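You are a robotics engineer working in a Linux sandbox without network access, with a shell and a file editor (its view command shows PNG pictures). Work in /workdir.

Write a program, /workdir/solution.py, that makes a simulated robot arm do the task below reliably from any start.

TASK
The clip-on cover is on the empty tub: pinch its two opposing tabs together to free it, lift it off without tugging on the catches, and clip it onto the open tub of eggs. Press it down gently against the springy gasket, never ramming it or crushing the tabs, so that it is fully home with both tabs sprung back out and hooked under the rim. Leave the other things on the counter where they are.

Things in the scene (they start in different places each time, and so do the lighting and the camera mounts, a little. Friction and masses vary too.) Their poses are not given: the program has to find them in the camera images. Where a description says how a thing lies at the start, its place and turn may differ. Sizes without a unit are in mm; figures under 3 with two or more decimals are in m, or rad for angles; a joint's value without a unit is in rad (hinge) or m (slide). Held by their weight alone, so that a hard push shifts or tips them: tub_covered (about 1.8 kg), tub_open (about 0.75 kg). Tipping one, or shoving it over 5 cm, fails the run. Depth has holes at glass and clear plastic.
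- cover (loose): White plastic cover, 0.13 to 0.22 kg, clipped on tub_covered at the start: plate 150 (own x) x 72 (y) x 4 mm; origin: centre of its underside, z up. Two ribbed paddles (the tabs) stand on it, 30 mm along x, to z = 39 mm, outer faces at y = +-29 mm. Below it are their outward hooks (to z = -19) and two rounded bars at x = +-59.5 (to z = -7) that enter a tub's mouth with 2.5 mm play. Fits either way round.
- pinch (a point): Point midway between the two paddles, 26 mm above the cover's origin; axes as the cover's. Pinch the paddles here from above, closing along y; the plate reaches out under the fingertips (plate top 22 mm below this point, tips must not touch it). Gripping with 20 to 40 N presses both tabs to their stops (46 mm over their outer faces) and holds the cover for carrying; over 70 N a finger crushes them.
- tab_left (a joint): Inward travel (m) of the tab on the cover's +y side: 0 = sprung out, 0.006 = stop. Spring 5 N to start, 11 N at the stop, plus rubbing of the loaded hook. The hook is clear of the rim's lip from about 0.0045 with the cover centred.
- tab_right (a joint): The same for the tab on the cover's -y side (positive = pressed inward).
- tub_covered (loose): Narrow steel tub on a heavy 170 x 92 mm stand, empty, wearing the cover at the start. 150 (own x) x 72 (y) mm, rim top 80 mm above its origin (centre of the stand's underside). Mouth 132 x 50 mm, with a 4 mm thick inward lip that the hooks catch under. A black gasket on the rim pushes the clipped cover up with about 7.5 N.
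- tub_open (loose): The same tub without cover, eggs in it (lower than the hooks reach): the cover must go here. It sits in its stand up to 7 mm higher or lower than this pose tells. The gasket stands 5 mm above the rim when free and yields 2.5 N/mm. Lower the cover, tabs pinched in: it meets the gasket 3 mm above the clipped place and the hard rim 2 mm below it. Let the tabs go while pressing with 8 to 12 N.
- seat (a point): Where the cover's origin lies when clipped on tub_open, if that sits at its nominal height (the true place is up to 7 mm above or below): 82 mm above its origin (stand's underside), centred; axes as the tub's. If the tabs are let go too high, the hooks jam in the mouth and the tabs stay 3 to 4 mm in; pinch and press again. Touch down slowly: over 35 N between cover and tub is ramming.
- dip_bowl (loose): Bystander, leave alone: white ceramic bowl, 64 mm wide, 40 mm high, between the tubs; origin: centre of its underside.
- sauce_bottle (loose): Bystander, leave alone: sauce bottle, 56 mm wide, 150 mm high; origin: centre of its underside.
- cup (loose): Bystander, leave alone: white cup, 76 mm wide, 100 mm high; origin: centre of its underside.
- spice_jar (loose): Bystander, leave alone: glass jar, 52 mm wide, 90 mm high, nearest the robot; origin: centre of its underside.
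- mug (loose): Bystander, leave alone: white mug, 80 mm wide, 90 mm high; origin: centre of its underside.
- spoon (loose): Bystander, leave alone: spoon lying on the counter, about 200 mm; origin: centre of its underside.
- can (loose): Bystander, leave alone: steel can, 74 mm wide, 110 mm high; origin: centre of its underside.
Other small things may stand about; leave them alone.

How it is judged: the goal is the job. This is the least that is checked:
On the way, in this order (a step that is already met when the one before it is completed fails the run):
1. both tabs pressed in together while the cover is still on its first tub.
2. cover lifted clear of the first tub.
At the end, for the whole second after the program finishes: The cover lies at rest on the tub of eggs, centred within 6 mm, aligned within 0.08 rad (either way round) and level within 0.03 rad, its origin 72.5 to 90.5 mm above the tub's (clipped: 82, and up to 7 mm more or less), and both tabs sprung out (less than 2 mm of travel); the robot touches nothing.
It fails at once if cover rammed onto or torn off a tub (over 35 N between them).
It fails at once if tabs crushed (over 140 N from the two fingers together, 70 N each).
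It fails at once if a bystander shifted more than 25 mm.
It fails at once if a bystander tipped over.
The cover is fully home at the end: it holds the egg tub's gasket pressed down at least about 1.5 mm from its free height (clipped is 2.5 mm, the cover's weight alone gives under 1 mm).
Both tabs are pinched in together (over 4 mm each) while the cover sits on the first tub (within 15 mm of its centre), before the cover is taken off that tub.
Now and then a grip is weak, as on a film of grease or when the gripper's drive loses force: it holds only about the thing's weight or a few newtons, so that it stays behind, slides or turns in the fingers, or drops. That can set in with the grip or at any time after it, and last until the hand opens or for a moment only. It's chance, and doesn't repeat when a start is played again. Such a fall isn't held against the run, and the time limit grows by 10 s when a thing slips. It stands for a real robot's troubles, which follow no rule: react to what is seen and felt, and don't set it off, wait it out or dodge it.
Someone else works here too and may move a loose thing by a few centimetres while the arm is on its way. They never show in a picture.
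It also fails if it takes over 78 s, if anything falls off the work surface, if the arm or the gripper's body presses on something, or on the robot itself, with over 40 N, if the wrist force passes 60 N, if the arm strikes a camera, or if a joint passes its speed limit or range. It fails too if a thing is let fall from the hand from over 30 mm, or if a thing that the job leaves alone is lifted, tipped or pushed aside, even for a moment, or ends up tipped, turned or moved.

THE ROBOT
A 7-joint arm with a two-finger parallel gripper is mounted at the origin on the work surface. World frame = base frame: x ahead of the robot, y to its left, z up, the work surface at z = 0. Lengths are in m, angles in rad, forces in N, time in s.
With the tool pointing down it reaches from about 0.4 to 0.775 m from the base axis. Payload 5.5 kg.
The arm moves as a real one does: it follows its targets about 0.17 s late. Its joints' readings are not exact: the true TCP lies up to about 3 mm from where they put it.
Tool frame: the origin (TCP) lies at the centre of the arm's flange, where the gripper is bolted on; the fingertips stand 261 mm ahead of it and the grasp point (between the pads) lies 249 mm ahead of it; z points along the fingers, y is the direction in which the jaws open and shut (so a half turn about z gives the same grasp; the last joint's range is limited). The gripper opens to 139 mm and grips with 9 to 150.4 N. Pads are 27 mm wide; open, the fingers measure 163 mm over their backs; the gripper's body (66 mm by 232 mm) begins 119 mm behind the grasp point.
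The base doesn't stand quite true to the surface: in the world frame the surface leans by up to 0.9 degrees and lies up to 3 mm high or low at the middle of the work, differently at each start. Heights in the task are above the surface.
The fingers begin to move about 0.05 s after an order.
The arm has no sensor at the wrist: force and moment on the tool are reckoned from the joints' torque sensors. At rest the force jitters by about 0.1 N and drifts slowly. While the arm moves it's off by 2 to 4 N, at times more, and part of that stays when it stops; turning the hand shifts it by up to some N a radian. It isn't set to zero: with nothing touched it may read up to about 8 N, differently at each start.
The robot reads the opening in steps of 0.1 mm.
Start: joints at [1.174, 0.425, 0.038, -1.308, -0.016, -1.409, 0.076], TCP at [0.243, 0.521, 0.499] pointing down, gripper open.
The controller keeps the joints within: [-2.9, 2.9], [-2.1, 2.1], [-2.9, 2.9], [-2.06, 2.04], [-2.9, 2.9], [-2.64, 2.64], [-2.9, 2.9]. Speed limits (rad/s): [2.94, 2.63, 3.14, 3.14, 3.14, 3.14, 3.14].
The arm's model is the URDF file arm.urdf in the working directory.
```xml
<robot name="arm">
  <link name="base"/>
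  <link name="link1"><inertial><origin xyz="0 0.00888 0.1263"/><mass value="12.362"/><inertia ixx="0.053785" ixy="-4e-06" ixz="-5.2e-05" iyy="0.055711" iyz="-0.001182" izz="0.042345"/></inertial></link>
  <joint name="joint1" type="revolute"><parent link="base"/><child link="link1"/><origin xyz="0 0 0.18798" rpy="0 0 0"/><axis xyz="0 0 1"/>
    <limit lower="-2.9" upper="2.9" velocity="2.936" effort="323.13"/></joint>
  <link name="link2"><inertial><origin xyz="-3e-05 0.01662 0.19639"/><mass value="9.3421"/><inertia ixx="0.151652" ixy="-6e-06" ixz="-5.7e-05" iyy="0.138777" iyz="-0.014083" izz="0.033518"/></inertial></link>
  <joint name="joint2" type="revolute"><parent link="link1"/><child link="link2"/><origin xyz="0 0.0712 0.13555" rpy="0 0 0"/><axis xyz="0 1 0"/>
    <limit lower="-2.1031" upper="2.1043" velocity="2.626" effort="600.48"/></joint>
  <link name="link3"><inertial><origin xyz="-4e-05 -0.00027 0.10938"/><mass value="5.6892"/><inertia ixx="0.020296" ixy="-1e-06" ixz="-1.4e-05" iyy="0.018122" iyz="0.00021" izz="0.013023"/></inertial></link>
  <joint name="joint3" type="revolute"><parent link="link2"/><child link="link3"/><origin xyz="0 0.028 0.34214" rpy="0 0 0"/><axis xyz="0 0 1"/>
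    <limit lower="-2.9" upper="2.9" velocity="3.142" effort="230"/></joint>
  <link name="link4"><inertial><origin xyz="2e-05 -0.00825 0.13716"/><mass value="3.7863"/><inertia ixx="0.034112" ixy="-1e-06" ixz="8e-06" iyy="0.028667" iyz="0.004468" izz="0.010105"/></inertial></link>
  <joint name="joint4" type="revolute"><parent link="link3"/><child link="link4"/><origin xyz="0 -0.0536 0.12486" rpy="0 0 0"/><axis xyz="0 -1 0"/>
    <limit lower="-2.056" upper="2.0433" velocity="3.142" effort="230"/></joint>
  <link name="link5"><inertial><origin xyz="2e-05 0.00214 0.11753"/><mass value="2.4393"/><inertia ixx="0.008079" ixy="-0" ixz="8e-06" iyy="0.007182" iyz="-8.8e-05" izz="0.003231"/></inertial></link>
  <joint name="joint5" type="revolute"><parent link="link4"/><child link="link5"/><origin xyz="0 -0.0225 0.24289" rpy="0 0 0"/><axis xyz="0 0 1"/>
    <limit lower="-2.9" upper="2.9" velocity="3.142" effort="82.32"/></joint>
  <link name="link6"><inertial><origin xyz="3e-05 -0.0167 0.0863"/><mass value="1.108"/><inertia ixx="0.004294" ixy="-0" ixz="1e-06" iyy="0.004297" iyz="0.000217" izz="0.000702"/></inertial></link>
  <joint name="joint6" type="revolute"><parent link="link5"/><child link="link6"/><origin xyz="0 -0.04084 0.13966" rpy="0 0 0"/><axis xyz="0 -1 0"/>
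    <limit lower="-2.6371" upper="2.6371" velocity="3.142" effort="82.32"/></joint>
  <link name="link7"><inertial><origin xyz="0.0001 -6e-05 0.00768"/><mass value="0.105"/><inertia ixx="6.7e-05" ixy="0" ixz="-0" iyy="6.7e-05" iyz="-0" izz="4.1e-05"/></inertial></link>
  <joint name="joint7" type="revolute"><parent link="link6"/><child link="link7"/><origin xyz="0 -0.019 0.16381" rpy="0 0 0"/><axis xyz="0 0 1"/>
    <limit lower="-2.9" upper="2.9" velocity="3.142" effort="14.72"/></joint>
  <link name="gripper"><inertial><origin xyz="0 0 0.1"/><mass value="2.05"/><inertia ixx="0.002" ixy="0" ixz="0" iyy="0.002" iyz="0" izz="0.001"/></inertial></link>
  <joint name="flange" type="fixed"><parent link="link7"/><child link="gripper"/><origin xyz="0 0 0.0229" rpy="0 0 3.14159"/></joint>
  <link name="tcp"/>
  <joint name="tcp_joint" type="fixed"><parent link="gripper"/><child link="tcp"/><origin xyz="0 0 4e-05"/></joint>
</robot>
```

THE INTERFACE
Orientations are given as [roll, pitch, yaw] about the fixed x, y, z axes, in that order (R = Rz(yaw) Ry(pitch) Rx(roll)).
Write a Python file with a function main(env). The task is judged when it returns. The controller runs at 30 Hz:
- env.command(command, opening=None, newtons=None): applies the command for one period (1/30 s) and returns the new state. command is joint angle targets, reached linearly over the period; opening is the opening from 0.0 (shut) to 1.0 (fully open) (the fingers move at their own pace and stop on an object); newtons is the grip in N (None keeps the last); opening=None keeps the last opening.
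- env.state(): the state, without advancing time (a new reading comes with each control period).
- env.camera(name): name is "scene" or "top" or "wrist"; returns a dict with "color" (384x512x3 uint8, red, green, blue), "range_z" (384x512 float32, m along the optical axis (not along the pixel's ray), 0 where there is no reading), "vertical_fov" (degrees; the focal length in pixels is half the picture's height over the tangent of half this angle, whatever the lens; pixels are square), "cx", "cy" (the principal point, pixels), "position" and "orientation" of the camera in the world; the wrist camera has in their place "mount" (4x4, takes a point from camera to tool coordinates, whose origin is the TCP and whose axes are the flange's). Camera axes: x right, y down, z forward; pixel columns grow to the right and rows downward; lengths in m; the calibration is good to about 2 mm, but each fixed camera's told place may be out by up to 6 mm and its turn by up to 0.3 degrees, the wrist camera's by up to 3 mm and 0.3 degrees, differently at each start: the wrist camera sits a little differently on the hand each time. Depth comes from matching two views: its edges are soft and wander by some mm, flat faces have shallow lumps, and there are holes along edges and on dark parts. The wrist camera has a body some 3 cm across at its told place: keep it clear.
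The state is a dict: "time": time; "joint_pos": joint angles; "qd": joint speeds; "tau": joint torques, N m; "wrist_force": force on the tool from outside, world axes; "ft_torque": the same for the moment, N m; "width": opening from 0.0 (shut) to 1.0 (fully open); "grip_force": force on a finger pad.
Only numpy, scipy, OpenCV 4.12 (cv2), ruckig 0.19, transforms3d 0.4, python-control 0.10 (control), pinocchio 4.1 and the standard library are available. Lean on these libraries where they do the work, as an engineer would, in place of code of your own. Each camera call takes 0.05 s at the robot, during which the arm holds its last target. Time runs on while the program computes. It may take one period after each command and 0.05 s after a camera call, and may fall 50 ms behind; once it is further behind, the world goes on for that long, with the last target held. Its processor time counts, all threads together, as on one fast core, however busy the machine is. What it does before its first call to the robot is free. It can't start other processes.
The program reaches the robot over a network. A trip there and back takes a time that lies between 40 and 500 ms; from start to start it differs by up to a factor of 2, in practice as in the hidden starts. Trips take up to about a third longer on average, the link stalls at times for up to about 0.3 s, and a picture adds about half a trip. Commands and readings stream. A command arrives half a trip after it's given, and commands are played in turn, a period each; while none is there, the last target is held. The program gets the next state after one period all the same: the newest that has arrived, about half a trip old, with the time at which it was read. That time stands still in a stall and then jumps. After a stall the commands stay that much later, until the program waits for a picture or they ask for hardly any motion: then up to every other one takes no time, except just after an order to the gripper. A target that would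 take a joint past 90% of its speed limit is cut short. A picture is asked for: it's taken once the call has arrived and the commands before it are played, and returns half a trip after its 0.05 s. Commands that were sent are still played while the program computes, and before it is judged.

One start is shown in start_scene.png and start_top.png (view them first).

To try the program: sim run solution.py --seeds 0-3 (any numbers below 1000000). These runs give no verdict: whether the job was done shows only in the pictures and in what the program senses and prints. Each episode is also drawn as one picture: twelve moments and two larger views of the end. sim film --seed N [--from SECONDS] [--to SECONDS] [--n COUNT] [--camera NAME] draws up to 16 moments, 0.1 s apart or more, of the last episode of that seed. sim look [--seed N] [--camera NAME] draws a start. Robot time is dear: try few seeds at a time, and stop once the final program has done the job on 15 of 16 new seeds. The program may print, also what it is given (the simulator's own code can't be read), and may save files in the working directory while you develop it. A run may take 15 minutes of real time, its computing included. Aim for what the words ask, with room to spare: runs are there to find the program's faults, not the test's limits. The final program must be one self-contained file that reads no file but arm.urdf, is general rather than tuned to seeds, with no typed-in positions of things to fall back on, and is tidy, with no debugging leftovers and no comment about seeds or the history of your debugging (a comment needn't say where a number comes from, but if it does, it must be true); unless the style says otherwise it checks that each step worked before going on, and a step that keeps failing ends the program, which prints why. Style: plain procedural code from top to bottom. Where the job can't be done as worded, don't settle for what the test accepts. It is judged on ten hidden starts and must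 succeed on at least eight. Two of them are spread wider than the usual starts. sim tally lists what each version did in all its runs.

View /workdir/start_scene.png

View /workdir/start_top.png

```bash
cd /workdir; ls -la; sim --help; sim run --help; sim look --help; sim film --help; nproc; python3 -V
```

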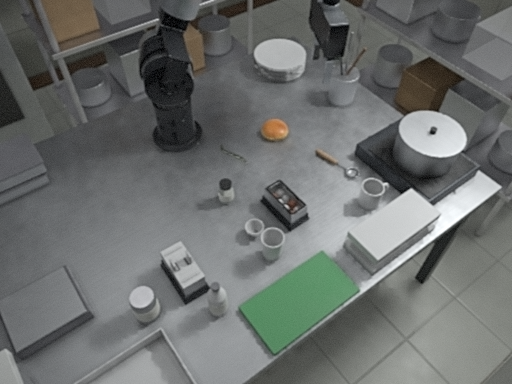

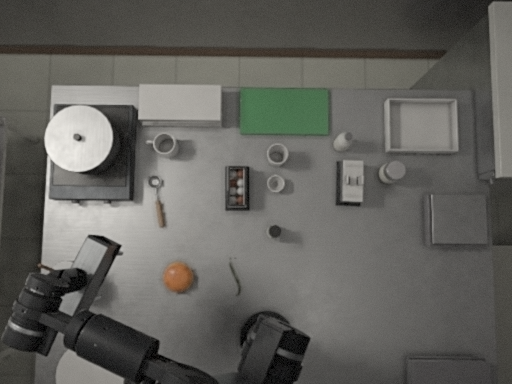

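```text
total 548
drwxr-xr-x  3 agent agent   4096 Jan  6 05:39 .
drwxr-xr-x 23 root  root    4096 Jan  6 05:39 ..
-rw-r--r--  1 agent agent   3476 Jan  1  1970 arm.urdf
drwxr-xr-x  2 agent agent   4096 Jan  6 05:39 pics
-rw-r--r--  1 agent agent 283695 Jan  1  1970 start_scene.png
-rw-r--r--  1 agent agent 257220 Jan  1  1970 start_top.png
usage: sim [-h] {run,look,film,tally} ...

positional arguments:
  {run,look,film,tally}

options:
  -h, --help            show this help message and exit
usage: sim run [-h] [--seeds SEEDS] [--film] program

positional arguments:
  program

options:
  -h, --help     show this help message and exit
  --seeds SEEDS
  --film
usage: sim look [-h] [--seed SEED] [--camera CAMERA]

options:
  -h, --help       show this help message and exit
  --seed SEED
  --camera CAMERA
usage: sim film [-h] [--seed SEED] [--from START] [--to STOP] [--n N]
                [--camera CAMERA]

options:
  -h, --help       show this help message and exit
  --seed SEED
  --from START
  --to STOP
  --n N
  --camera CAMERA
4
Python 3.13.15
```

```bash
cd /workdir; cat arm.urdf | head -5; for s in 1 2 3 4 5 6; do sim look --seed $s --camera top; done; sim look --seed 1 --camera wrist; ls pics; sim tally
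```

```text
<robot name="arm">
  <link name="base"/>
  <link name="link1"><inertial><origin xyz="0 0.00888 0.1263"/><mass value="12.362"/><inertia ixx="0.053785" ixy="-4e-06" ixz="-5.2e-05" iyy="0.055711" iyz="-0.001182" izz="0.042345"/></inertial></link>
  <joint name="joint1" type="revolute"><parent link="base"/><child link="link1"/><origin xyz="0 0 0.18798" rpy="0 0 0"/><axis xyz="0 0 1"/>
    <limit lower="-2.9" upper="2.9" velocity="2.936" effort="323.13"/></joint>
picture: /workdir/pics/look_1.png
picture: /workdir/pics/look_2.png
picture: /workdir/pics/look_3.png
picture: /workdir/pics/look_4.png
picture: /workdir/pics/look_5.png
picture: /workdir/pics/look_6.png
picture: /workdir/pics/look_7.png
look_1.png
look_2.png
look_3.png
look_4.png
look_5.png
look_6.png
look_7.png
no runs yet
```

```bash
cd /workdir; python3 -c "
import cv2,numpy as np
im=[cv2.imread(f'pics/look_{i}.png') for i in range(1,8)]
print([i.shape for i in im])
im.append(im[0]*0)
cv2.imwrite('m.png',np.vstack([np.hstack(im[i:i+3]) for i in (0,3)]))"
```

View /workdir/m.png

View /workdir/pics/look_7.png

```text
[(384, 512, 3), (384, 512, 3), (384, 512, 3), (384, 512, 3), (384, 512, 3), (384, 512, 3), (384, 512, 3)]
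```

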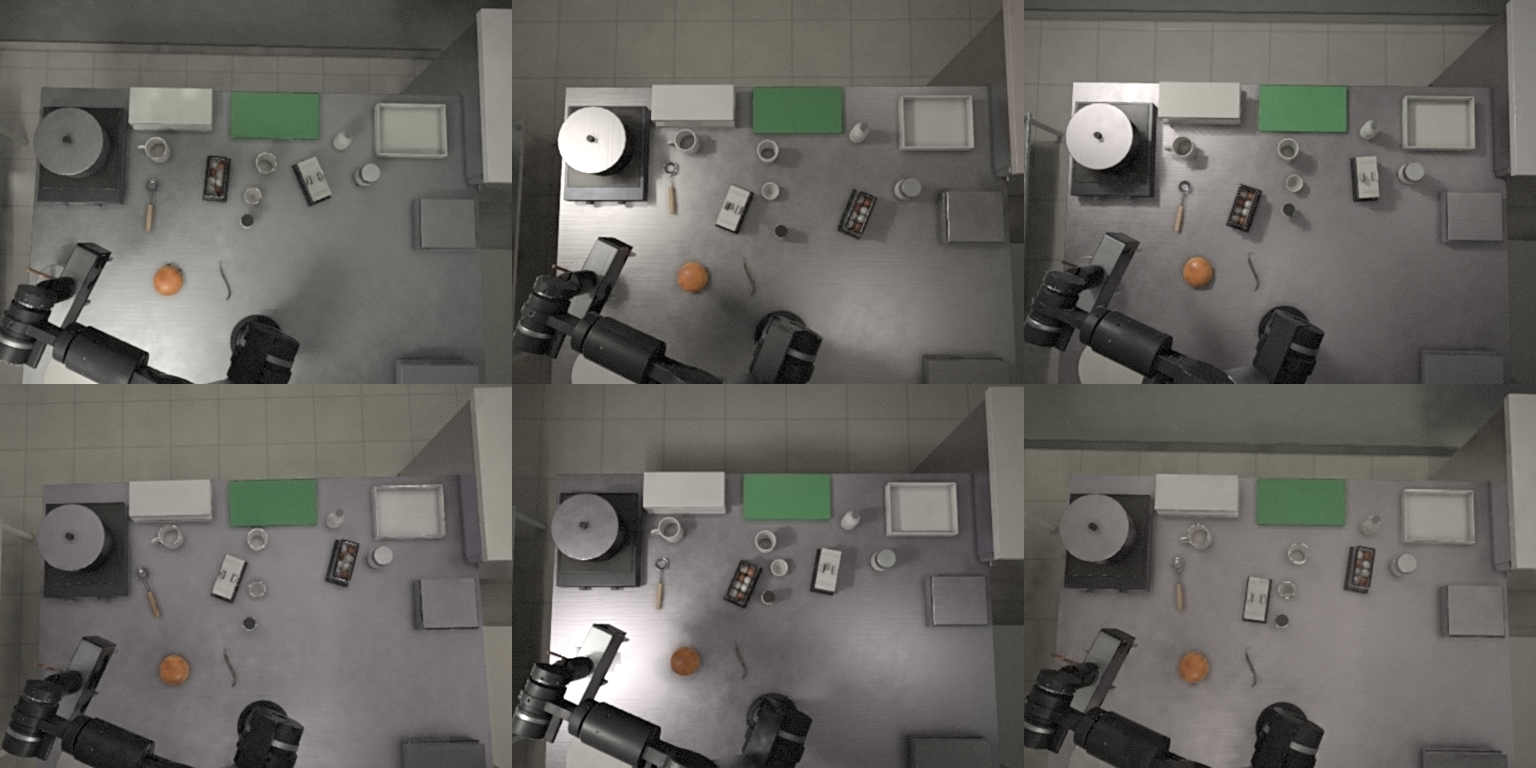

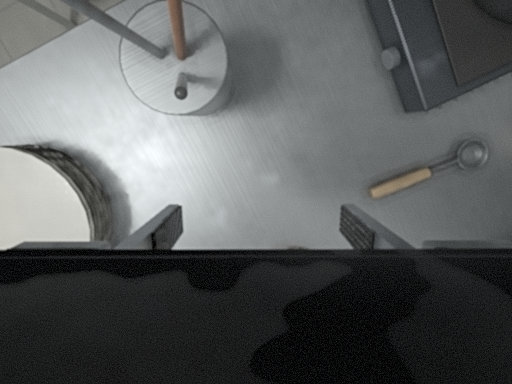

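```bash
cd /workdir; mkdir -p dev data; cat > dev/grab.py <<'E'
import pickle, numpy as np, time
def main(env):
    s=env.state(); print(s)
    d={'state':s}
    for n in ('top','scene','wrist'):
        d[n]=env.camera(n); print(n,env.state()['time'],{k:v for k,v in d[n].items() if k not in('color','range_z')})
    d['top2']=env.camera('top')
    tag=int(abs(d['top']['position'][0])*1e6)%100000
    print('tag',tag)
    pickle.dump(d,open(f'/workdir/data/start_{tag}.pkl','wb'))
E
sim run dev/grab.py --seeds 0-5; ls data
```

```text
seed 0: ran (2.75 s)
  peaks (forces smoothed over 0.04 s; joint_speed as a share of its limit): {'wrist_N': 0.05, 'joint_speed': 0.0}
  printed:
    {'time': 0.0, 'joint_pos': array([ 1.17359923,  0.42540092,  0.03767642, -1.30898122, -0.01553084,
           -1.40880375,  0.07640323]), 'qd': array([-2.94405992e-03, -1.20299085e-03, -2.67201299e-03,  1.76302568e-04,
            1.39934435e-03,  4.13414221e-03,  8.14656062e-05]), 'tau': array([  0.63618994, -63.64493048,  -2.76598235,  25.71429833,
            -1.44812558,  -0.6899521 ,  -0.09670216]), 'wrist_force': array([ 1.84716409,  1.2768609 , -1.99372073]), 'ft_torque': array([ 0.15342354, -0.38866902, -0.10700177]), 'grip_force': 0.0, 'width': 0.9997981254506129}
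    top 0.2417 {'vertical_fov': 45.622993349409214, 'cx': 248.84818977176812, 'cy': 195.15466394795655, 'position': array([0.35123601, 0.03508441, 1.74764828]), 'orientation': array([-3.03614364,  0.00797161, -1.55973199])}
    scene 0.6333 {'vertical_fov': 46.67442384896752, 'cx': 262.9319797731215, 'cy': 194.66063502346097, 'position': array([ 1.25028887, -0.57748167,  1.28668084]), 'orientation': array([-2.46497762, -0.0105083 ,  0.87631237])}
    wrist 1.0083 {'vertical_fov': 68.37198522260778, 'cx': 255.41193771410897, 'cy': 189.69010387889807, 'mount': array([[-2.44894497e-04, -9.76636626e-01, -2.14897279e-01,
             7.80115562e-02],
           [ 9.99999953e-01, -2.79308191e-04,  1.29774204e-04,
            -6.95235849e-03],
           [-1.86764811e-04, -2.14897237e-01,  9.76636648e-01,
             2.06103987e-02],
           [ 0.00000000e+00,  0.00000000e+00,  0.00000000e+00,
             1.00000000e+00]])}
    tag 51236
seed 1: ran (3.19 s)
  peaks (forces smoothed over 0.04 s; joint_speed as a share of its limit): {'wrist_N': 0.03, 'joint_speed': 0.0}
  printed:
    {'time': 0.0, 'joint_pos': array([ 1.17360879,  0.42539449,  0.03767768, -1.3089865 , -0.01552233,
           -1.40880538,  0.076399  ]), 'qd': array([-0.00248981, -0.00021825,  0.00308811,  0.0029067 ,  0.00183655,
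            0.00117334,  0.00124494]), 'tau': array([ -0.21504842, -61.50374997,  -2.63340924,  26.88307304,
            -1.89932273,   0.6705653 ,  -0.12274518]), 'wrist_force': array([-0.43793461, -2.83816365, -0.55784122]), 'ft_torque': array([-0.10550375,  0.03763085, -0.12967716]), 'grip_force': 0.0, 'width': 0.9997981254506129}
    top 0.3167 {'vertical_fov': 45.622993349409214, 'cx': 248.84818977176812, 'cy': 195.15466394795655, 'position': array([0.37159906, 0.07177064, 1.72886028]), 'orientation': array([-3.0453973 , -0.0174439 , -1.55630863])}
    scene 0.8 {'vertical_fov': 46.67442384896752, 'cx': 262.9319797731215, 'cy': 194.66063502346097, 'position': array([ 1.25007462, -0.54491116,  1.28137142]), 'orientation': array([-2.49115283,  0.01988901,  0.84823716])}
    wrist 1.2583 {'vertical_fov': 68.37198522260778, 'cx': 255.41193771410897, 'cy': 189.69010387889807, 'mount': array([[-2.44894497e-04, -9.76636626e-01, -2.14897279e-01,
             7.80117195e-02],
           [ 9.99999953e-01, -2.79308191e-04,  1.29774204e-04,
            -6.95440265e-03],
           [-1.86764811e-04, -2.14897237e-01,  9.76636648e-01,
             2.06090145e-02],
           [ 0.00000000e+00,  0.00000000e+00,  0.00000000e+00,
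             1.00000000e+00]])}
    tag 71599
seed 2: ran (2.94 s)
  peaks (forces smoothed over 0.04 s; joint_speed as a share of its limit): {'wrist_N': 0.06, 'joint_speed': 0.0}
  printed:
    {'time': 0.0, 'joint_pos': array([ 1.17360277,  0.42478798,  0.03767346, -1.30832395, -0.01553399,
           -1.40879541,  0.07640058]), 'qd': array([ 0.0016979 ,  0.00123065,  0.0018492 , -0.00096417,  0.00133225,
           -0.00042703,  0.00078754]), 'tau': array([-1.08615155e-01, -7.47575784e+01, -3.50067126e+00,  2.92814264e+01,
           -2.17095555e+00, -1.30163433e-01,  8.69125716e-03]), 'wrist_force': array([-0.15843259,  0.25114676, -2.14232085]), 'ft_torque': array([0.0749079 , 0.13694242, 0.00875458]), 'grip_force': 0.0, 'width': 0.9997981254506129}
    top 0.3 {'vertical_fov': 45.622993349409214, 'cx': 248.84818977176812, 'cy': 195.15466394795655, 'position': array([0.34338672, 0.02371132, 1.72685338]), 'orientation': array([-3.03449847,  0.03177824, -1.56837509])}
    scene 0.6917 {'vertical_fov': 46.67442384896752, 'cx': 262.9319797731215, 'cy': 194.66063502346097, 'position': array([ 1.21908425, -0.5538162 ,  1.27892578]), 'orientation': array([-2.47350102, -0.0203359 ,  0.8627744 ])}
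    wrist 1.125 {'vertical_fov': 68.37198522260778, 'cx': 255.41193771410897, 'cy': 189.69010387889807, 'mount': array([[-2.44894497e-04, -9.76636626e-01, -2.14897279e-01,
             7.80094070e-02],
           [ 9.99999953e-01, -2.79308191e-04,  1.29774204e-04,
            -6.95994983e-03],
           [-1.86764811e-04, -2.14897237e-01,  9.76636648e-01,
             2.06090276e-02],
           [ 0.00000000e+00,  0.00000000e+00,  0.00000000e+00,
             1.00000000e+00]])}
    tag 43386
seed 3: ran (2.52 s)
  peaks (forces smoothed over 0.04 s; joint_speed as a share of its limit): {'wrist_N': 0.04, 'joint_speed': 0.0}
  printed:
    {'time': 0.0, 'joint_pos': array([ 1.17359213,  0.4247843 ,  0.03766085, -1.30898114, -0.01554324,
           -1.40879809,  0.07640103]), 'qd': array([ 2.84854608e-04,  1.46649041e-03, -6.50054044e-04, -9.96052081e-04,
            7.28429805e-06, -2.12069387e-03,  1.23370572e-04]), 'tau': array([ 1.20498237e+00, -7.22342697e+01, -2.53417481e+00,  2.43319019e+01,
           -1.42740367e+00, -5.02117079e-01,  1.32612221e-03]), 'wrist_force': array([1.09548485, 1.06914645, 2.19918803]), 'ft_torque': array([ 0.13900423, -0.12711742, -0.01198461]), 'grip_force': 0.0, 'width': 0.9997981254506129}
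    top 0.2167 {'vertical_fov': 45.622993349409214, 'cx': 248.84818977176812, 'cy': 195.15466394795655, 'position': array([0.35067148, 0.03058144, 1.756186  ]), 'orientation': array([-3.04908196,  0.00585939, -1.55582486])}
    scene 0.5167 {'vertical_fov': 46.67442384896752, 'cx': 262.9319797731215, 'cy': 194.66063502346097, 'position': array([ 1.22030655, -0.54624821,  1.29016859]), 'orientation': array([-2.49038849, -0.01020346,  0.87593028])}
    wrist 0.85 {'vertical_fov': 68.37198522260778, 'cx': 255.41193771410897, 'cy': 189.69010387889807, 'mount': array([[-2.44894497e-04, -9.76636626e-01, -2.14897279e-01,
             7.80113303e-02],
           [ 9.99999953e-01, -2.79308191e-04,  1.29774204e-04,
            -6.95474453e-03],
           [-1.86764811e-04, -2.14897237e-01,  9.76636648e-01,
             2.06093577e-02],
           [ 0.00000000e+00,  0.00000000e+00,  0.00000000e+00,
             1.00000000e+00]])}
    tag 50671
seed 4: ran (3.25 s)
  peaks (forces smoothed over 0.04 s; joint_speed as a share of its limit): {'wrist_N': 0.04, 'joint_speed': 0.0}
  printed:
    {'time': 0.0, 'joint_pos': array([ 1.17360672,  0.42539485,  0.03767543, -1.3083281 , -0.01552612,
           -1.40880747,  0.07639643]), 'qd': array([-8.32064768e-04, -1.26055560e-03, -1.52739561e-03,  5.33652123e-04,
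            1.33267743e-03,  2.74033467e-04, -7.69778800e-05]), 'tau': array([ -2.06486476, -61.83398804,  -4.37273863,  29.99756909,
            -3.10607951,   0.90097112,  -0.24135459]), 'wrist_force': array([-3.94390392, -1.30645218, -0.63161962]), 'ft_torque': array([-0.15735658,  0.60253397, -0.23204694]), 'grip_force': 0.0, 'width': 0.9997981254506129}
    top 0.3667 {'vertical_fov': 45.622993349409214, 'cx': 248.84818977176812, 'cy': 195.15466394795655, 'position': array([0.3822738 , 0.04581354, 1.75508142]), 'orientation': array([-3.04504715e+00,  4.19870553e-04, -1.59805079e+00])}
    scene 0.825 {'vertical_fov': 46.67442384896752, 'cx': 262.9319797731215, 'cy': 194.66063502346097, 'position': array([ 1.27424047, -0.54665661,  1.27699541]), 'orientation': array([-2.44488783e+00, -2.06867680e-03,  9.18146493e-01])}
    wrist 1.275 {'vertical_fov': 68.37198522260778, 'cx': 255.41193771410897, 'cy': 189.69010387889807, 'mount': array([[-2.44894497e-04, -9.76636626e-01, -2.14897279e-01,
             7.80123423e-02],
           [ 9.99999953e-01, -2.79308191e-04,  1.29774204e-04,
            -6.95335272e-03],
           [-1.86764811e-04, -2.14897237e-01,  9.76636648e-01,
             2.06087496e-02],
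           [ 0.00000000e+00,  0.00000000e+00,  0.00000000e+00,
             1.00000000e+00]])}
    tag 82273
seed 5: ran (2.93 s)
  peaks (forces smoothed over 0.04 s; joint_speed as a share of its limit): {'wrist_N': 0.06, 'joint_speed': 0.0}
  printed:
    {'time': 0.0, 'joint_pos': array([ 1.17360314,  0.42540383,  0.0376757 , -1.30833351, -0.01552703,
           -1.40879989,  0.07639583]), 'qd': array([-1.46203143e-03, -2.60941093e-03,  8.81206020e-04, -8.58201239e-06,
            1.45349718e-03, -3.35312259e-03, -1.64291272e-03]), 'tau': array([ -0.42358184, -63.19788032,  -3.42046382,  29.40357146,
            -1.89889427,   0.49655076,   0.22171789]), 'wrist_force': array([-0.65351988, -1.15774833, -0.56832495]), 'ft_torque': array([-0.33617687,  0.08782929,  0.21159875]), 'grip_force': 0.0, 'width': 0.9997981254506129}
    top 0.45 {'vertical_fov': 45.622993349409214, 'cx': 248.84818977176812, 'cy': 195.15466394795655, 'position': array([0.35446903, 0.02674458, 1.75734049]), 'orientation': array([-3.04236428,  0.00886728, -1.57770066])}
    scene 0.8167 {'vertical_fov': 46.67442384896752, 'cx': 262.9319797731215, 'cy': 194.66063502346097, 'position': array([ 1.26247819, -0.56204799,  1.27707191]), 'orientation': array([-2.46530375, -0.00688051,  0.88391893])}
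    wrist 1.1667 {'vertical_fov': 68.37198522260778, 'cx': 255.41193771410897, 'cy': 189.69010387889807, 'mount': array([[-2.44894497e-04, -9.76636626e-01, -2.14897279e-01,
             7.80093362e-02],
           [ 9.99999953e-01, -2.79308191e-04,  1.29774204e-04,
            -6.95876472e-03],
           [-1.86764811e-04, -2.14897237e-01,  9.76636648e-01,
             2.06098082e-02],
           [ 0.00000000e+00,  0.00000000e+00,  0.00000000e+00,
             1.00000000e+00]])}
    tag 54469
6 run
start_43386.pkl
start_50671.pkl
start_51236.pkl
start_54469.pkl
start_71599.pkl
start_82273.pkl
```

```bash
cd /workdir; cat > dev/v.py <<'E'
import pickle,glob,numpy as np,cv2
from transforms3d.euler import euler2mat
def cloud(c,T=None):
    f=192/np.tan(np.radians(c['vertical_fov'])/2)
    v,u=np.mgrid[:384,:512]; z=c['range_z']
    P=np.dstack([(u-c['cx'])/f*z,(v-c['cy'])/f*z,z])
    if T is None: R,t=euler2mat(*c['orientation']),c['position']
    else: R,t=T[:3,:3],T[:3,3]
    return P@R.T+t
def col(h,lo,hi,valid):
    im=cv2.applyColorMap(np.uint8(np.clip((h-lo)/(hi-lo),0,1)*255),cv2.COLORMAP_TURBO); im[~valid]=0; return im
if __name__=='__main__':
  rows=[]
  for f in sorted(glob.glob('data/start*'))[:3]:
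    d=pickle.load(open(f,'rb'))
    c=d['top'];P=cloud(c)
    a=np.hstack([c['color'][110:260,160:420,::-1],col(P[...,2],-.02,.15,c['range_z']>0)[110:260,160:420]])
    c=d['scene'];P=cloud(c)
    b=np.hstack([c['color'][170:320,110:370,::-1],col(P[...,2],-.02,.15,c['range_z']>0)[170:320,110:370]])
    rows.append(np.hstack([a,b]))
  cv2.imwrite('m.png',cv2.resize(np.vstack(rows),None,fx=1.9,fy=1.9,interpolation=cv2.INTER_NEAREST))
E
python3 dev/v.py
python3 -c "
import pinocchio as pin,numpy as np
m=pin.buildModelFromUrdf('arm.urdf');d=m.createData()
q=np.array([1.174, 0.425, 0.038, -1.308, -0.016, -1.409, 0.076]);pin.framesForwardKinematics(m,d,q);print(d.oMf[m.getFrameId('tcp')])"
```

View /workdir/m.png

```text
  R =
    0.421947      0.90662  7.67669e-05
     0.90662    -0.421947 -0.000152883
-0.000106216  0.000134107           -1
  p = 0.242968 0.521281 0.499381
```

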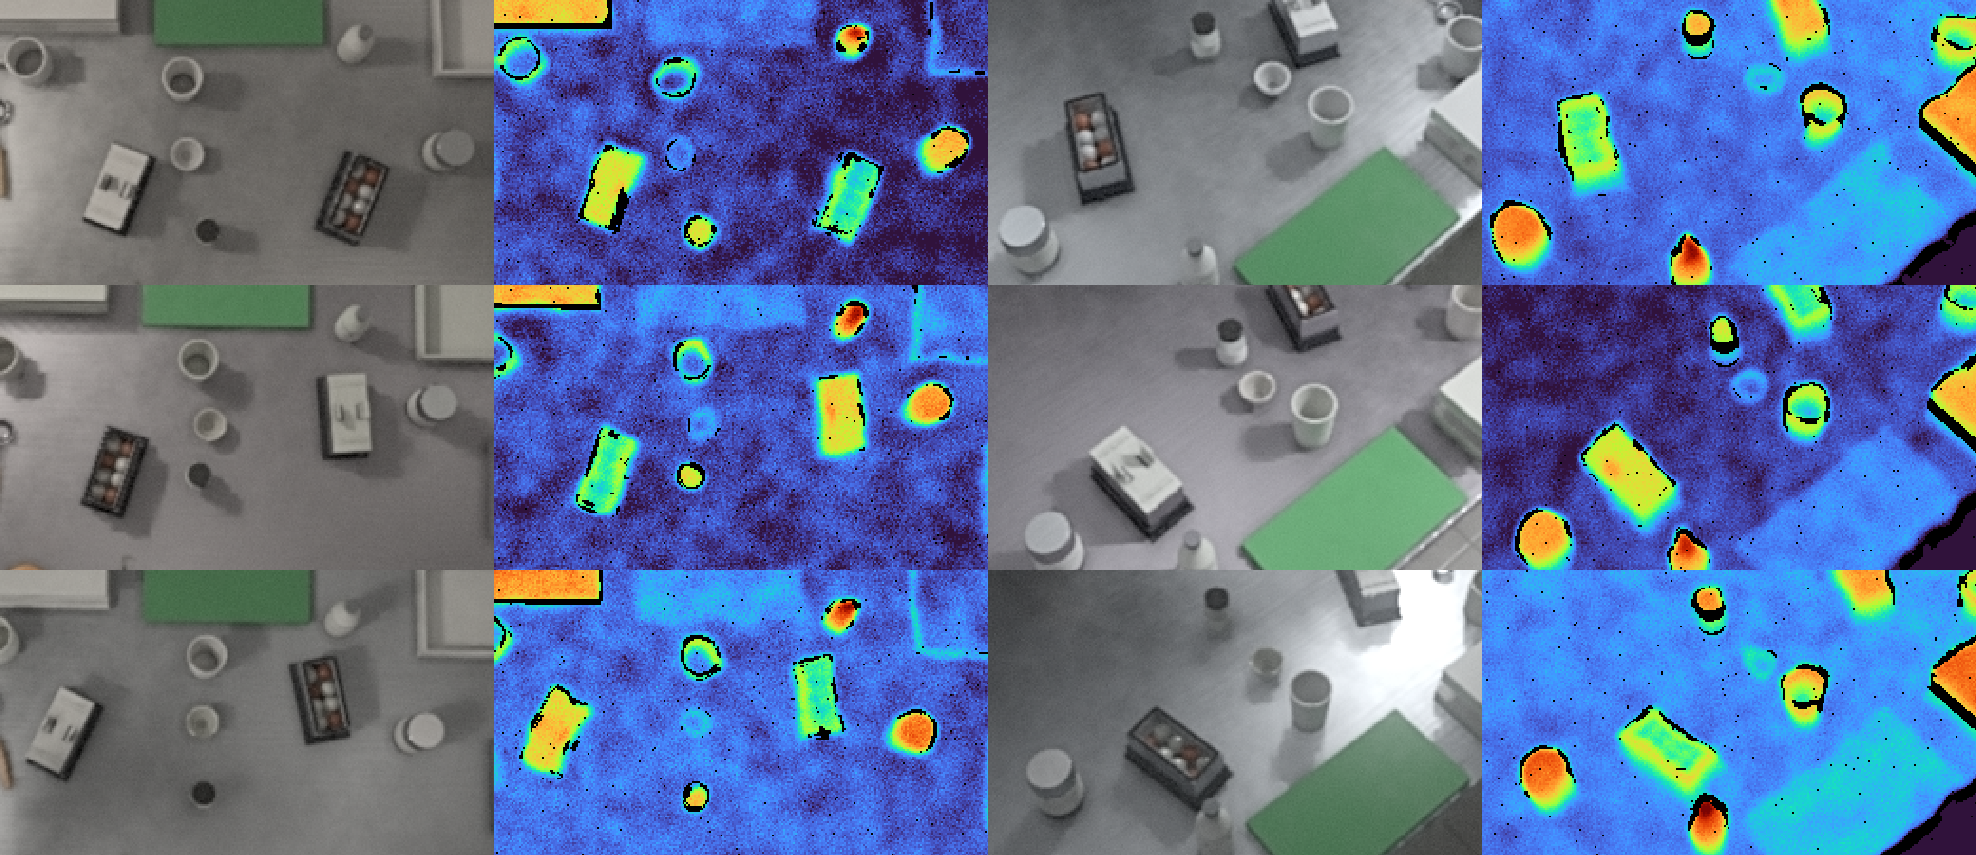

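```bash
cd /workdir; cat > dev/base.py <<'E'
import numpy as np, cv2, pinocchio as pin
from transforms3d.euler import euler2mat
DT=1/30
MODEL=pin.buildModelFromUrdf('/workdir/arm.urdf'); DATA=MODEL.createData(); TCP=MODEL.getFrameId('tcp')
def fk(q):
    pin.framesForwardKinematics(MODEL,DATA,np.asarray(q,float)); return DATA.oMf[TCP].homogeneous.copy()
def ik(T,q):
    q=np.array(q,float)
    for _ in range(40):
        C=fk(q); e=np.r_[T[:3,3]-C[:3,3],pin.log3(T[:3,:3]@C[:3,:3].T)]
        if np.abs(e).max()<1e-6: break
        J=pin.computeFrameJacobian(MODEL,DATA,q,TCP,pin.LOCAL_WORLD_ALIGNED)
        J=J[:,[0,1,3,4,5,6]]
        q[[0,1,3,4,5,6]]+=J.T@np.linalg.solve(J@J.T+1e-6*np.eye(6),e)
    return q
def pose(x,y,z,yaw,roll=0,pitch=0):
    T=np.eye(4); T[:3,:3]=euler2mat(roll,pitch,yaw); T[:3,3]=x,y,z; return T
def cloud(c,T):
    f=192/np.tan(np.radians(c['vertical_fov'])/2)
    v,u=np.mgrid[:384,:512]; z=c['range_z']
    P=np.dstack([(u-c['cx'])/f*z,(v-c['cy'])/f*z,z])
    return P@T[:3,:3].T+T[:3,3]
def campose(c):
    T=np.eye(4);T[:3,:3]=euler2mat(*c['orientation']);T[:3,3]=c['position'];return T
CELL=.004; X0,Y0,NX,NY=.28,-.62,150,310
def heightmap(c):
    P=cloud(c,campose(c))[c['range_z']>0]; g=c['color'].mean(2)[c['range_z']>0]
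    k=(P[:,0]>X0)&(P[:,0]<X0+NX*CELL)&(P[:,1]>Y0)&(P[:,1]<Y0+NY*CELL)&(P[:,2]>-.05)
    P=P[k];g=g[k]
    A=np.c_[P[:,:2],np.ones(len(P))]; h=P[:,2]-np.median(P[:,2])
    for tol in(.02,.01,.007):
        k=abs(h)<tol; pl=np.linalg.lstsq(A[k][::5],P[k,2][::5],rcond=None)[0]; h=P[:,2]-A@pl
    i=((P[:,0]-X0)/CELL).astype(int);j=((P[:,1]-Y0)/CELL).astype(int);o=np.argsort(h)
    H=np.full((NX,NY),np.nan,np.float32);G=H.copy();H[i[o],j[o]]=h[o];G[i[o],j[o]]=g[o]
    return H,G,pl
def find_tubs(H,G):
    ok=np.isfinite(H); H=np.nan_to_num(H);G=np.nan_to_num(G)
    occ=np.float32((H>.04)&(H<.125)); up=np.float32(H>.04); okf=np.float32(ok)
    a,b=np.mgrid[-28:29,-28:29]*CELL
    best=np.full(H.shape,-9.);by=np.zeros(H.shape)
    for yaw in np.arange(-np.pi/2,np.pi/2,np.pi/36):
        x=abs(a*np.cos(yaw)+b*np.sin(yaw));y=abs(-a*np.sin(yaw)+b*np.cos(yaw))
        inn=np.float32((x<.075)&(y<.036)); ring=np.float32((x<.1)&(y<.06)&~((x<.083)&(y<.044)))
        F=lambda im,k:cv2.filter2D(im,-1,k,borderType=cv2.BORDER_CONSTANT)
        s=F(occ,inn)/(F(okf,inn)+.1*inn.sum())-F(up,ring)/(F(okf,ring)+.1*ring.sum())
        by[s>best]=yaw;best=np.maximum(best,s)
    out=[]
    for n in range(4):
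        i,j=np.unravel_index(best.argmax(),best.shape)
        w=(slice(max(i-5,0),i+6),slice(max(j-5,0),j+6))
        out.append((X0+(i+.5)*CELL,Y0+(j+.5)*CELL,by[i,j],best[i,j],np.median(H[w][ok[w]]),np.median(G[w][ok[w]])))
        cv2.circle(best,(int(j),int(i)),25,-9,-1)
    return out
E
cat > dev/t1.py <<'E'
from base import *
import pickle,glob,time
for f in sorted(glob.glob('/workdir/data/start*')):
    d=pickle.load(open(f,'rb'))
    for n in('top','scene'):
        t=time.process_time();H,G,pl=heightmap(d[n]);r=find_tubs(H,G);print(f[-9:],n,pl.round(4),round(time.process_time()-t,2));print(np.round(r,3))
q=np.array([1.174, 0.425, 0.038, -1.308, -0.016, -1.409, 0.076])
for r in(.4,.5,.6,.7,.75):
  for z in (.28,.36,.5,.55):
    T=pose(r,0,z,0,np.pi);qq=ik(T,np.r_[0,q[1:]]);print(r,z,qq.round(2),np.abs(fk(qq)-T).max().round(4))
E
cd dev; python3 t1.py
```

```text
43386.pkl top [ 0.0128  0.0124 -0.0158] 0.36
[[ 4.78000e-01  1.82000e-01 -3.49000e-01  8.77000e-01  8.80000e-02
   1.28333e+02]
 [ 4.58000e-01 -2.82000e-01 -4.36000e-01  8.54000e-01  5.30000e-02
   8.90000e+01]
 [ 8.38000e-01  2.66000e-01 -1.57100e+00  6.79000e-01  9.50000e-02
   1.64500e+02]
 [ 8.38000e-01  4.18000e-01 -1.57100e+00  6.45000e-01  9.20000e-02
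   1.67000e+02]]
43386.pkl scene [0.006  0.0146 0.0019] 0.35
[[ 4.50000e-01 -2.78000e-01 -3.49000e-01  8.44000e-01  5.40000e-02
   1.22833e+02]
 [ 4.70000e-01  1.82000e-01 -4.36000e-01  7.64000e-01  8.90000e-02
   1.72667e+02]
 [ 5.10000e-01 -4.50000e-01 -1.75000e-01  6.71000e-01  1.07000e-01
   1.81667e+02]
 [ 4.50000e-01 -6.18000e-01 -0.00000e+00  6.62000e-01  6.20000e-02
   1.73000e+02]]
50671.pkl top [ 0.0228  0.0005 -0.0172] 0.35
[[ 4.62000e-01  1.54000e-01 -3.49000e-01  8.60000e-01  5.50000e-02
   9.10000e+01]
 [ 5.82000e-01 -3.02000e-01  8.70000e-02  8.40000e-01  9.00000e-02
   1.32333e+02]
 [ 8.62000e-01  2.18000e-01 -0.00000e+00  6.19000e-01  9.20000e-02
   1.74000e+02]
 [ 5.34000e-01  5.82000e-01 -1.57100e+00  6.15000e-01  5.90000e-02
   4.36670e+01]]
50671.pkl scene [ 0.0219  0.0023 -0.0208] 0.35
[[ 5.78000e-01 -2.98000e-01  8.70000e-02  8.61000e-01  9.10000e-02
   1.57333e+02]
 [ 4.58000e-01  1.62000e-01 -3.49000e-01  8.01000e-01  5.30000e-02
   1.18000e+02]
 [ 8.46000e-01  2.14000e-01 -0.00000e+00  6.05000e-01  1.00000e-01
   2.19667e+02]
 [ 5.62000e-01 -4.62000e-01 -0.00000e+00  5.86000e-01  1.07000e-01
   1.68333e+02]]
51236.pkl top [0.0051 0.0074 0.0005] 0.35
[[ 5.3000e-01  2.6600e-01 -4.3600e-01  8.7700e-01  8.8000e-02  1.4500e+02]
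 [ 6.1000e-01 -2.5000e-01  8.7000e-02  7.1900e-01  4.2000e-02  8.6167e+01]
 [ 8.6200e-01  2.2200e-01 -0.0000e+00  6.1800e-01  9.5000e-02  1.5800e+02]
 [ 5.3400e-01  5.8600e-01 -1.5710e+00  6.0400e-01  6.3000e-02  7.2000e+01]]
51236.pkl scene [0.0059 0.0119 0.0094] 0.35
[[ 5.30000e-01  2.58000e-01 -4.36000e-01  7.88000e-01  9.10000e-02
   1.73000e+02]
 [ 6.06000e-01 -2.50000e-01  1.75000e-01  6.96000e-01  4.20000e-02
   9.60000e+01]
 [ 5.02000e-01 -4.26000e-01 -2.62000e-01  6.34000e-01  1.06000e-01
   1.37333e+02]
 [ 8.50000e-01  2.14000e-01 -0.00000e+00  5.83000e-01  9.50000e-02
   1.84833e+02]]
54469.pkl top [ 0.0085  0.0133 -0.0172] 0.36
[[ 5.62000e-01 -2.06000e-01 -1.75000e-01  8.80000e-01  8.60000e-02
   1.26333e+02]
 [ 5.14000e-01  1.14000e-01 -4.36000e-01  8.78000e-01  5.70000e-02
   1.05167e+02]
 [ 8.34000e-01  2.58000e-01 -1.48400e+00  6.31000e-01  9.80000e-02
   1.65000e+02]
 [ 8.34000e-01  4.14000e-01 -1.57100e+00  5.80000e-01  9.60000e-02
   1.70667e+02]]
54469.pkl scene [0.0068 0.0105 0.0026] 0.35
[[ 5.58000e-01 -2.14000e-01 -1.75000e-01  8.53000e-01  8.70000e-02
   1.68333e+02]
 [ 5.14000e-01  1.06000e-01 -3.49000e-01  7.84000e-01  5.50000e-02
   1.17833e+02]
 [ 5.70000e-01 -4.18000e-01 -0.00000e+00  6.23000e-01  1.02000e-01
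   1.53000e+02]
 [ 8.38000e-01  2.10000e-01 -0.00000e+00  5.88000e-01  9.70000e-02
   2.10333e+02]]
71599.pkl top [-0.0051  0.0022  0.0007] 0.34
[[ 5.98000e-01 -1.90000e-01  4.36000e-01  8.77000e-01  8.50000e-02
   1.24167e+02]
 [ 6.02000e-01  1.70000e-01 -8.70000e-02  8.60000e-01  5.20000e-02
   9.96670e+01]
 [ 4.34000e-01 -6.18000e-01 -8.70000e-02  7.24000e-01  5.60000e-02
   1.05333e+02]
 [ 8.30000e-01  2.66000e-01  1.48400e+00  6.12000e-01  8.90000e-02
   1.54000e+02]]
71599.pkl scene [-0.0032  0.0016 -0.0013] 0.34
[[ 5.98000e-01 -1.98000e-01  4.36000e-01  8.59000e-01  8.90000e-02
   1.24667e+02]
 [ 6.02000e-01  1.62000e-01 -0.00000e+00  7.84000e-01  5.30000e-02
   8.06670e+01]
 [ 6.90000e-01  4.06000e-01 -1.22200e+00  6.01000e-01  6.60000e-02
   9.13330e+01]
 [ 5.94000e-01 -3.90000e-01 -3.49000e-01  5.97000e-01  1.09000e-01
   1.38667e+02]]
82273.pkl top [ 0.0005 -0.0009  0.001 ] 0.36
[[ 5.58000e-01  1.22000e-01 -4.36000e-01  8.76000e-01  9.20000e-02
   1.51000e+02]
 [ 6.02000e-01 -3.14000e-01 -2.62000e-01  8.14000e-01  5.00000e-02
   1.00667e+02]
 [ 4.46000e-01 -6.18000e-01 -0.00000e+00  6.42000e-01  6.30000e-02
   1.14000e+02]
 [ 8.62000e-01  2.18000e-01 -0.00000e+00  6.08000e-01  9.40000e-02
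   1.60000e+02]]
82273.pkl scene [-0.0035 -0.0048  0.0128] 0.35
[[ 6.02000e-01 -3.18000e-01 -3.49000e-01  8.48000e-01  5.70000e-02
   1.24500e+02]
 [ 5.58000e-01  1.14000e-01 -3.49000e-01  7.93000e-01  9.30000e-02
   1.58167e+02]
 [ 6.94000e-01  3.70000e-01 -1.04700e+00  6.29000e-01  6.70000e-02
   1.14667e+02]
 [ 8.34000e-01  2.14000e-01 -1.75000e-01  5.80000e-01  9.10000e-02
   1.67333e+02]]
0.4 0.28 [ 0.06  0.33  0.04 -2.13 -0.02 -0.68  0.11] 0.0
0.4 0.36 [ 0.06  0.2   0.04 -2.03 -0.01 -0.91  0.1 ] 0.0
0.4 0.5 [ 0.06  0.06  0.04 -1.79 -0.   -1.3   0.09] 0.0
0.4 0.55 [ 0.06  0.03  0.04 -1.68 -0.   -1.43  0.09] 0.0
0.5 0.28 [ 0.05  0.49  0.04 -1.85 -0.03 -0.8   0.1 ] 0.0
0.5 0.36 [ 0.04  0.38  0.04 -1.77 -0.02 -0.99  0.09] 0.0
0.5 0.5 [ 0.04  0.26  0.04 -1.54 -0.01 -1.34  0.08] 0.0
0.5 0.55 [ 0.04  0.25  0.04 -1.43 -0.01 -1.47  0.08] 0.0
0.6 0.28 [ 0.04  0.66  0.04 -1.54 -0.03 -0.94  0.08] 0.0
0.6 0.36 [ 0.04  0.57  0.04 -1.46 -0.02 -1.11  0.08] 0.0
0.6 0.5 [ 0.04  0.48  0.04 -1.22 -0.02 -1.44  0.07] 0.0
0.6 0.55 [ 0.04  0.47  0.04 -1.1  -0.02 -1.57  0.07] 0.0
0.7 0.28 [ 0.03  0.85  0.04 -1.17 -0.03 -1.13  0.07] 0.0
0.7 0.36 [ 0.03  0.78  0.04 -1.07 -0.03 -1.29  0.07] 0.0
0.7 0.5 [ 0.04  0.74  0.04 -0.78 -0.03 -1.62  0.06] 0.0
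0.7 0.55 [ 0.04  0.76  0.04 -0.61 -0.03 -1.77  0.06] 0.0
0.75 0.28 [ 0.03  0.96  0.04 -0.93 -0.03 -1.25  0.07] 0.0
0.75 0.36 [ 0.03  0.91  0.04 -0.82 -0.03 -1.41  0.06] 0.0
0.75 0.5 [ 0.04  0.93  0.04 -0.42 -0.03 -1.8   0.06] 0.0
0.75 0.55 [ 0.05  1.2   0.04  0.3  -0.04 -2.24  0.04] 0.0138
```

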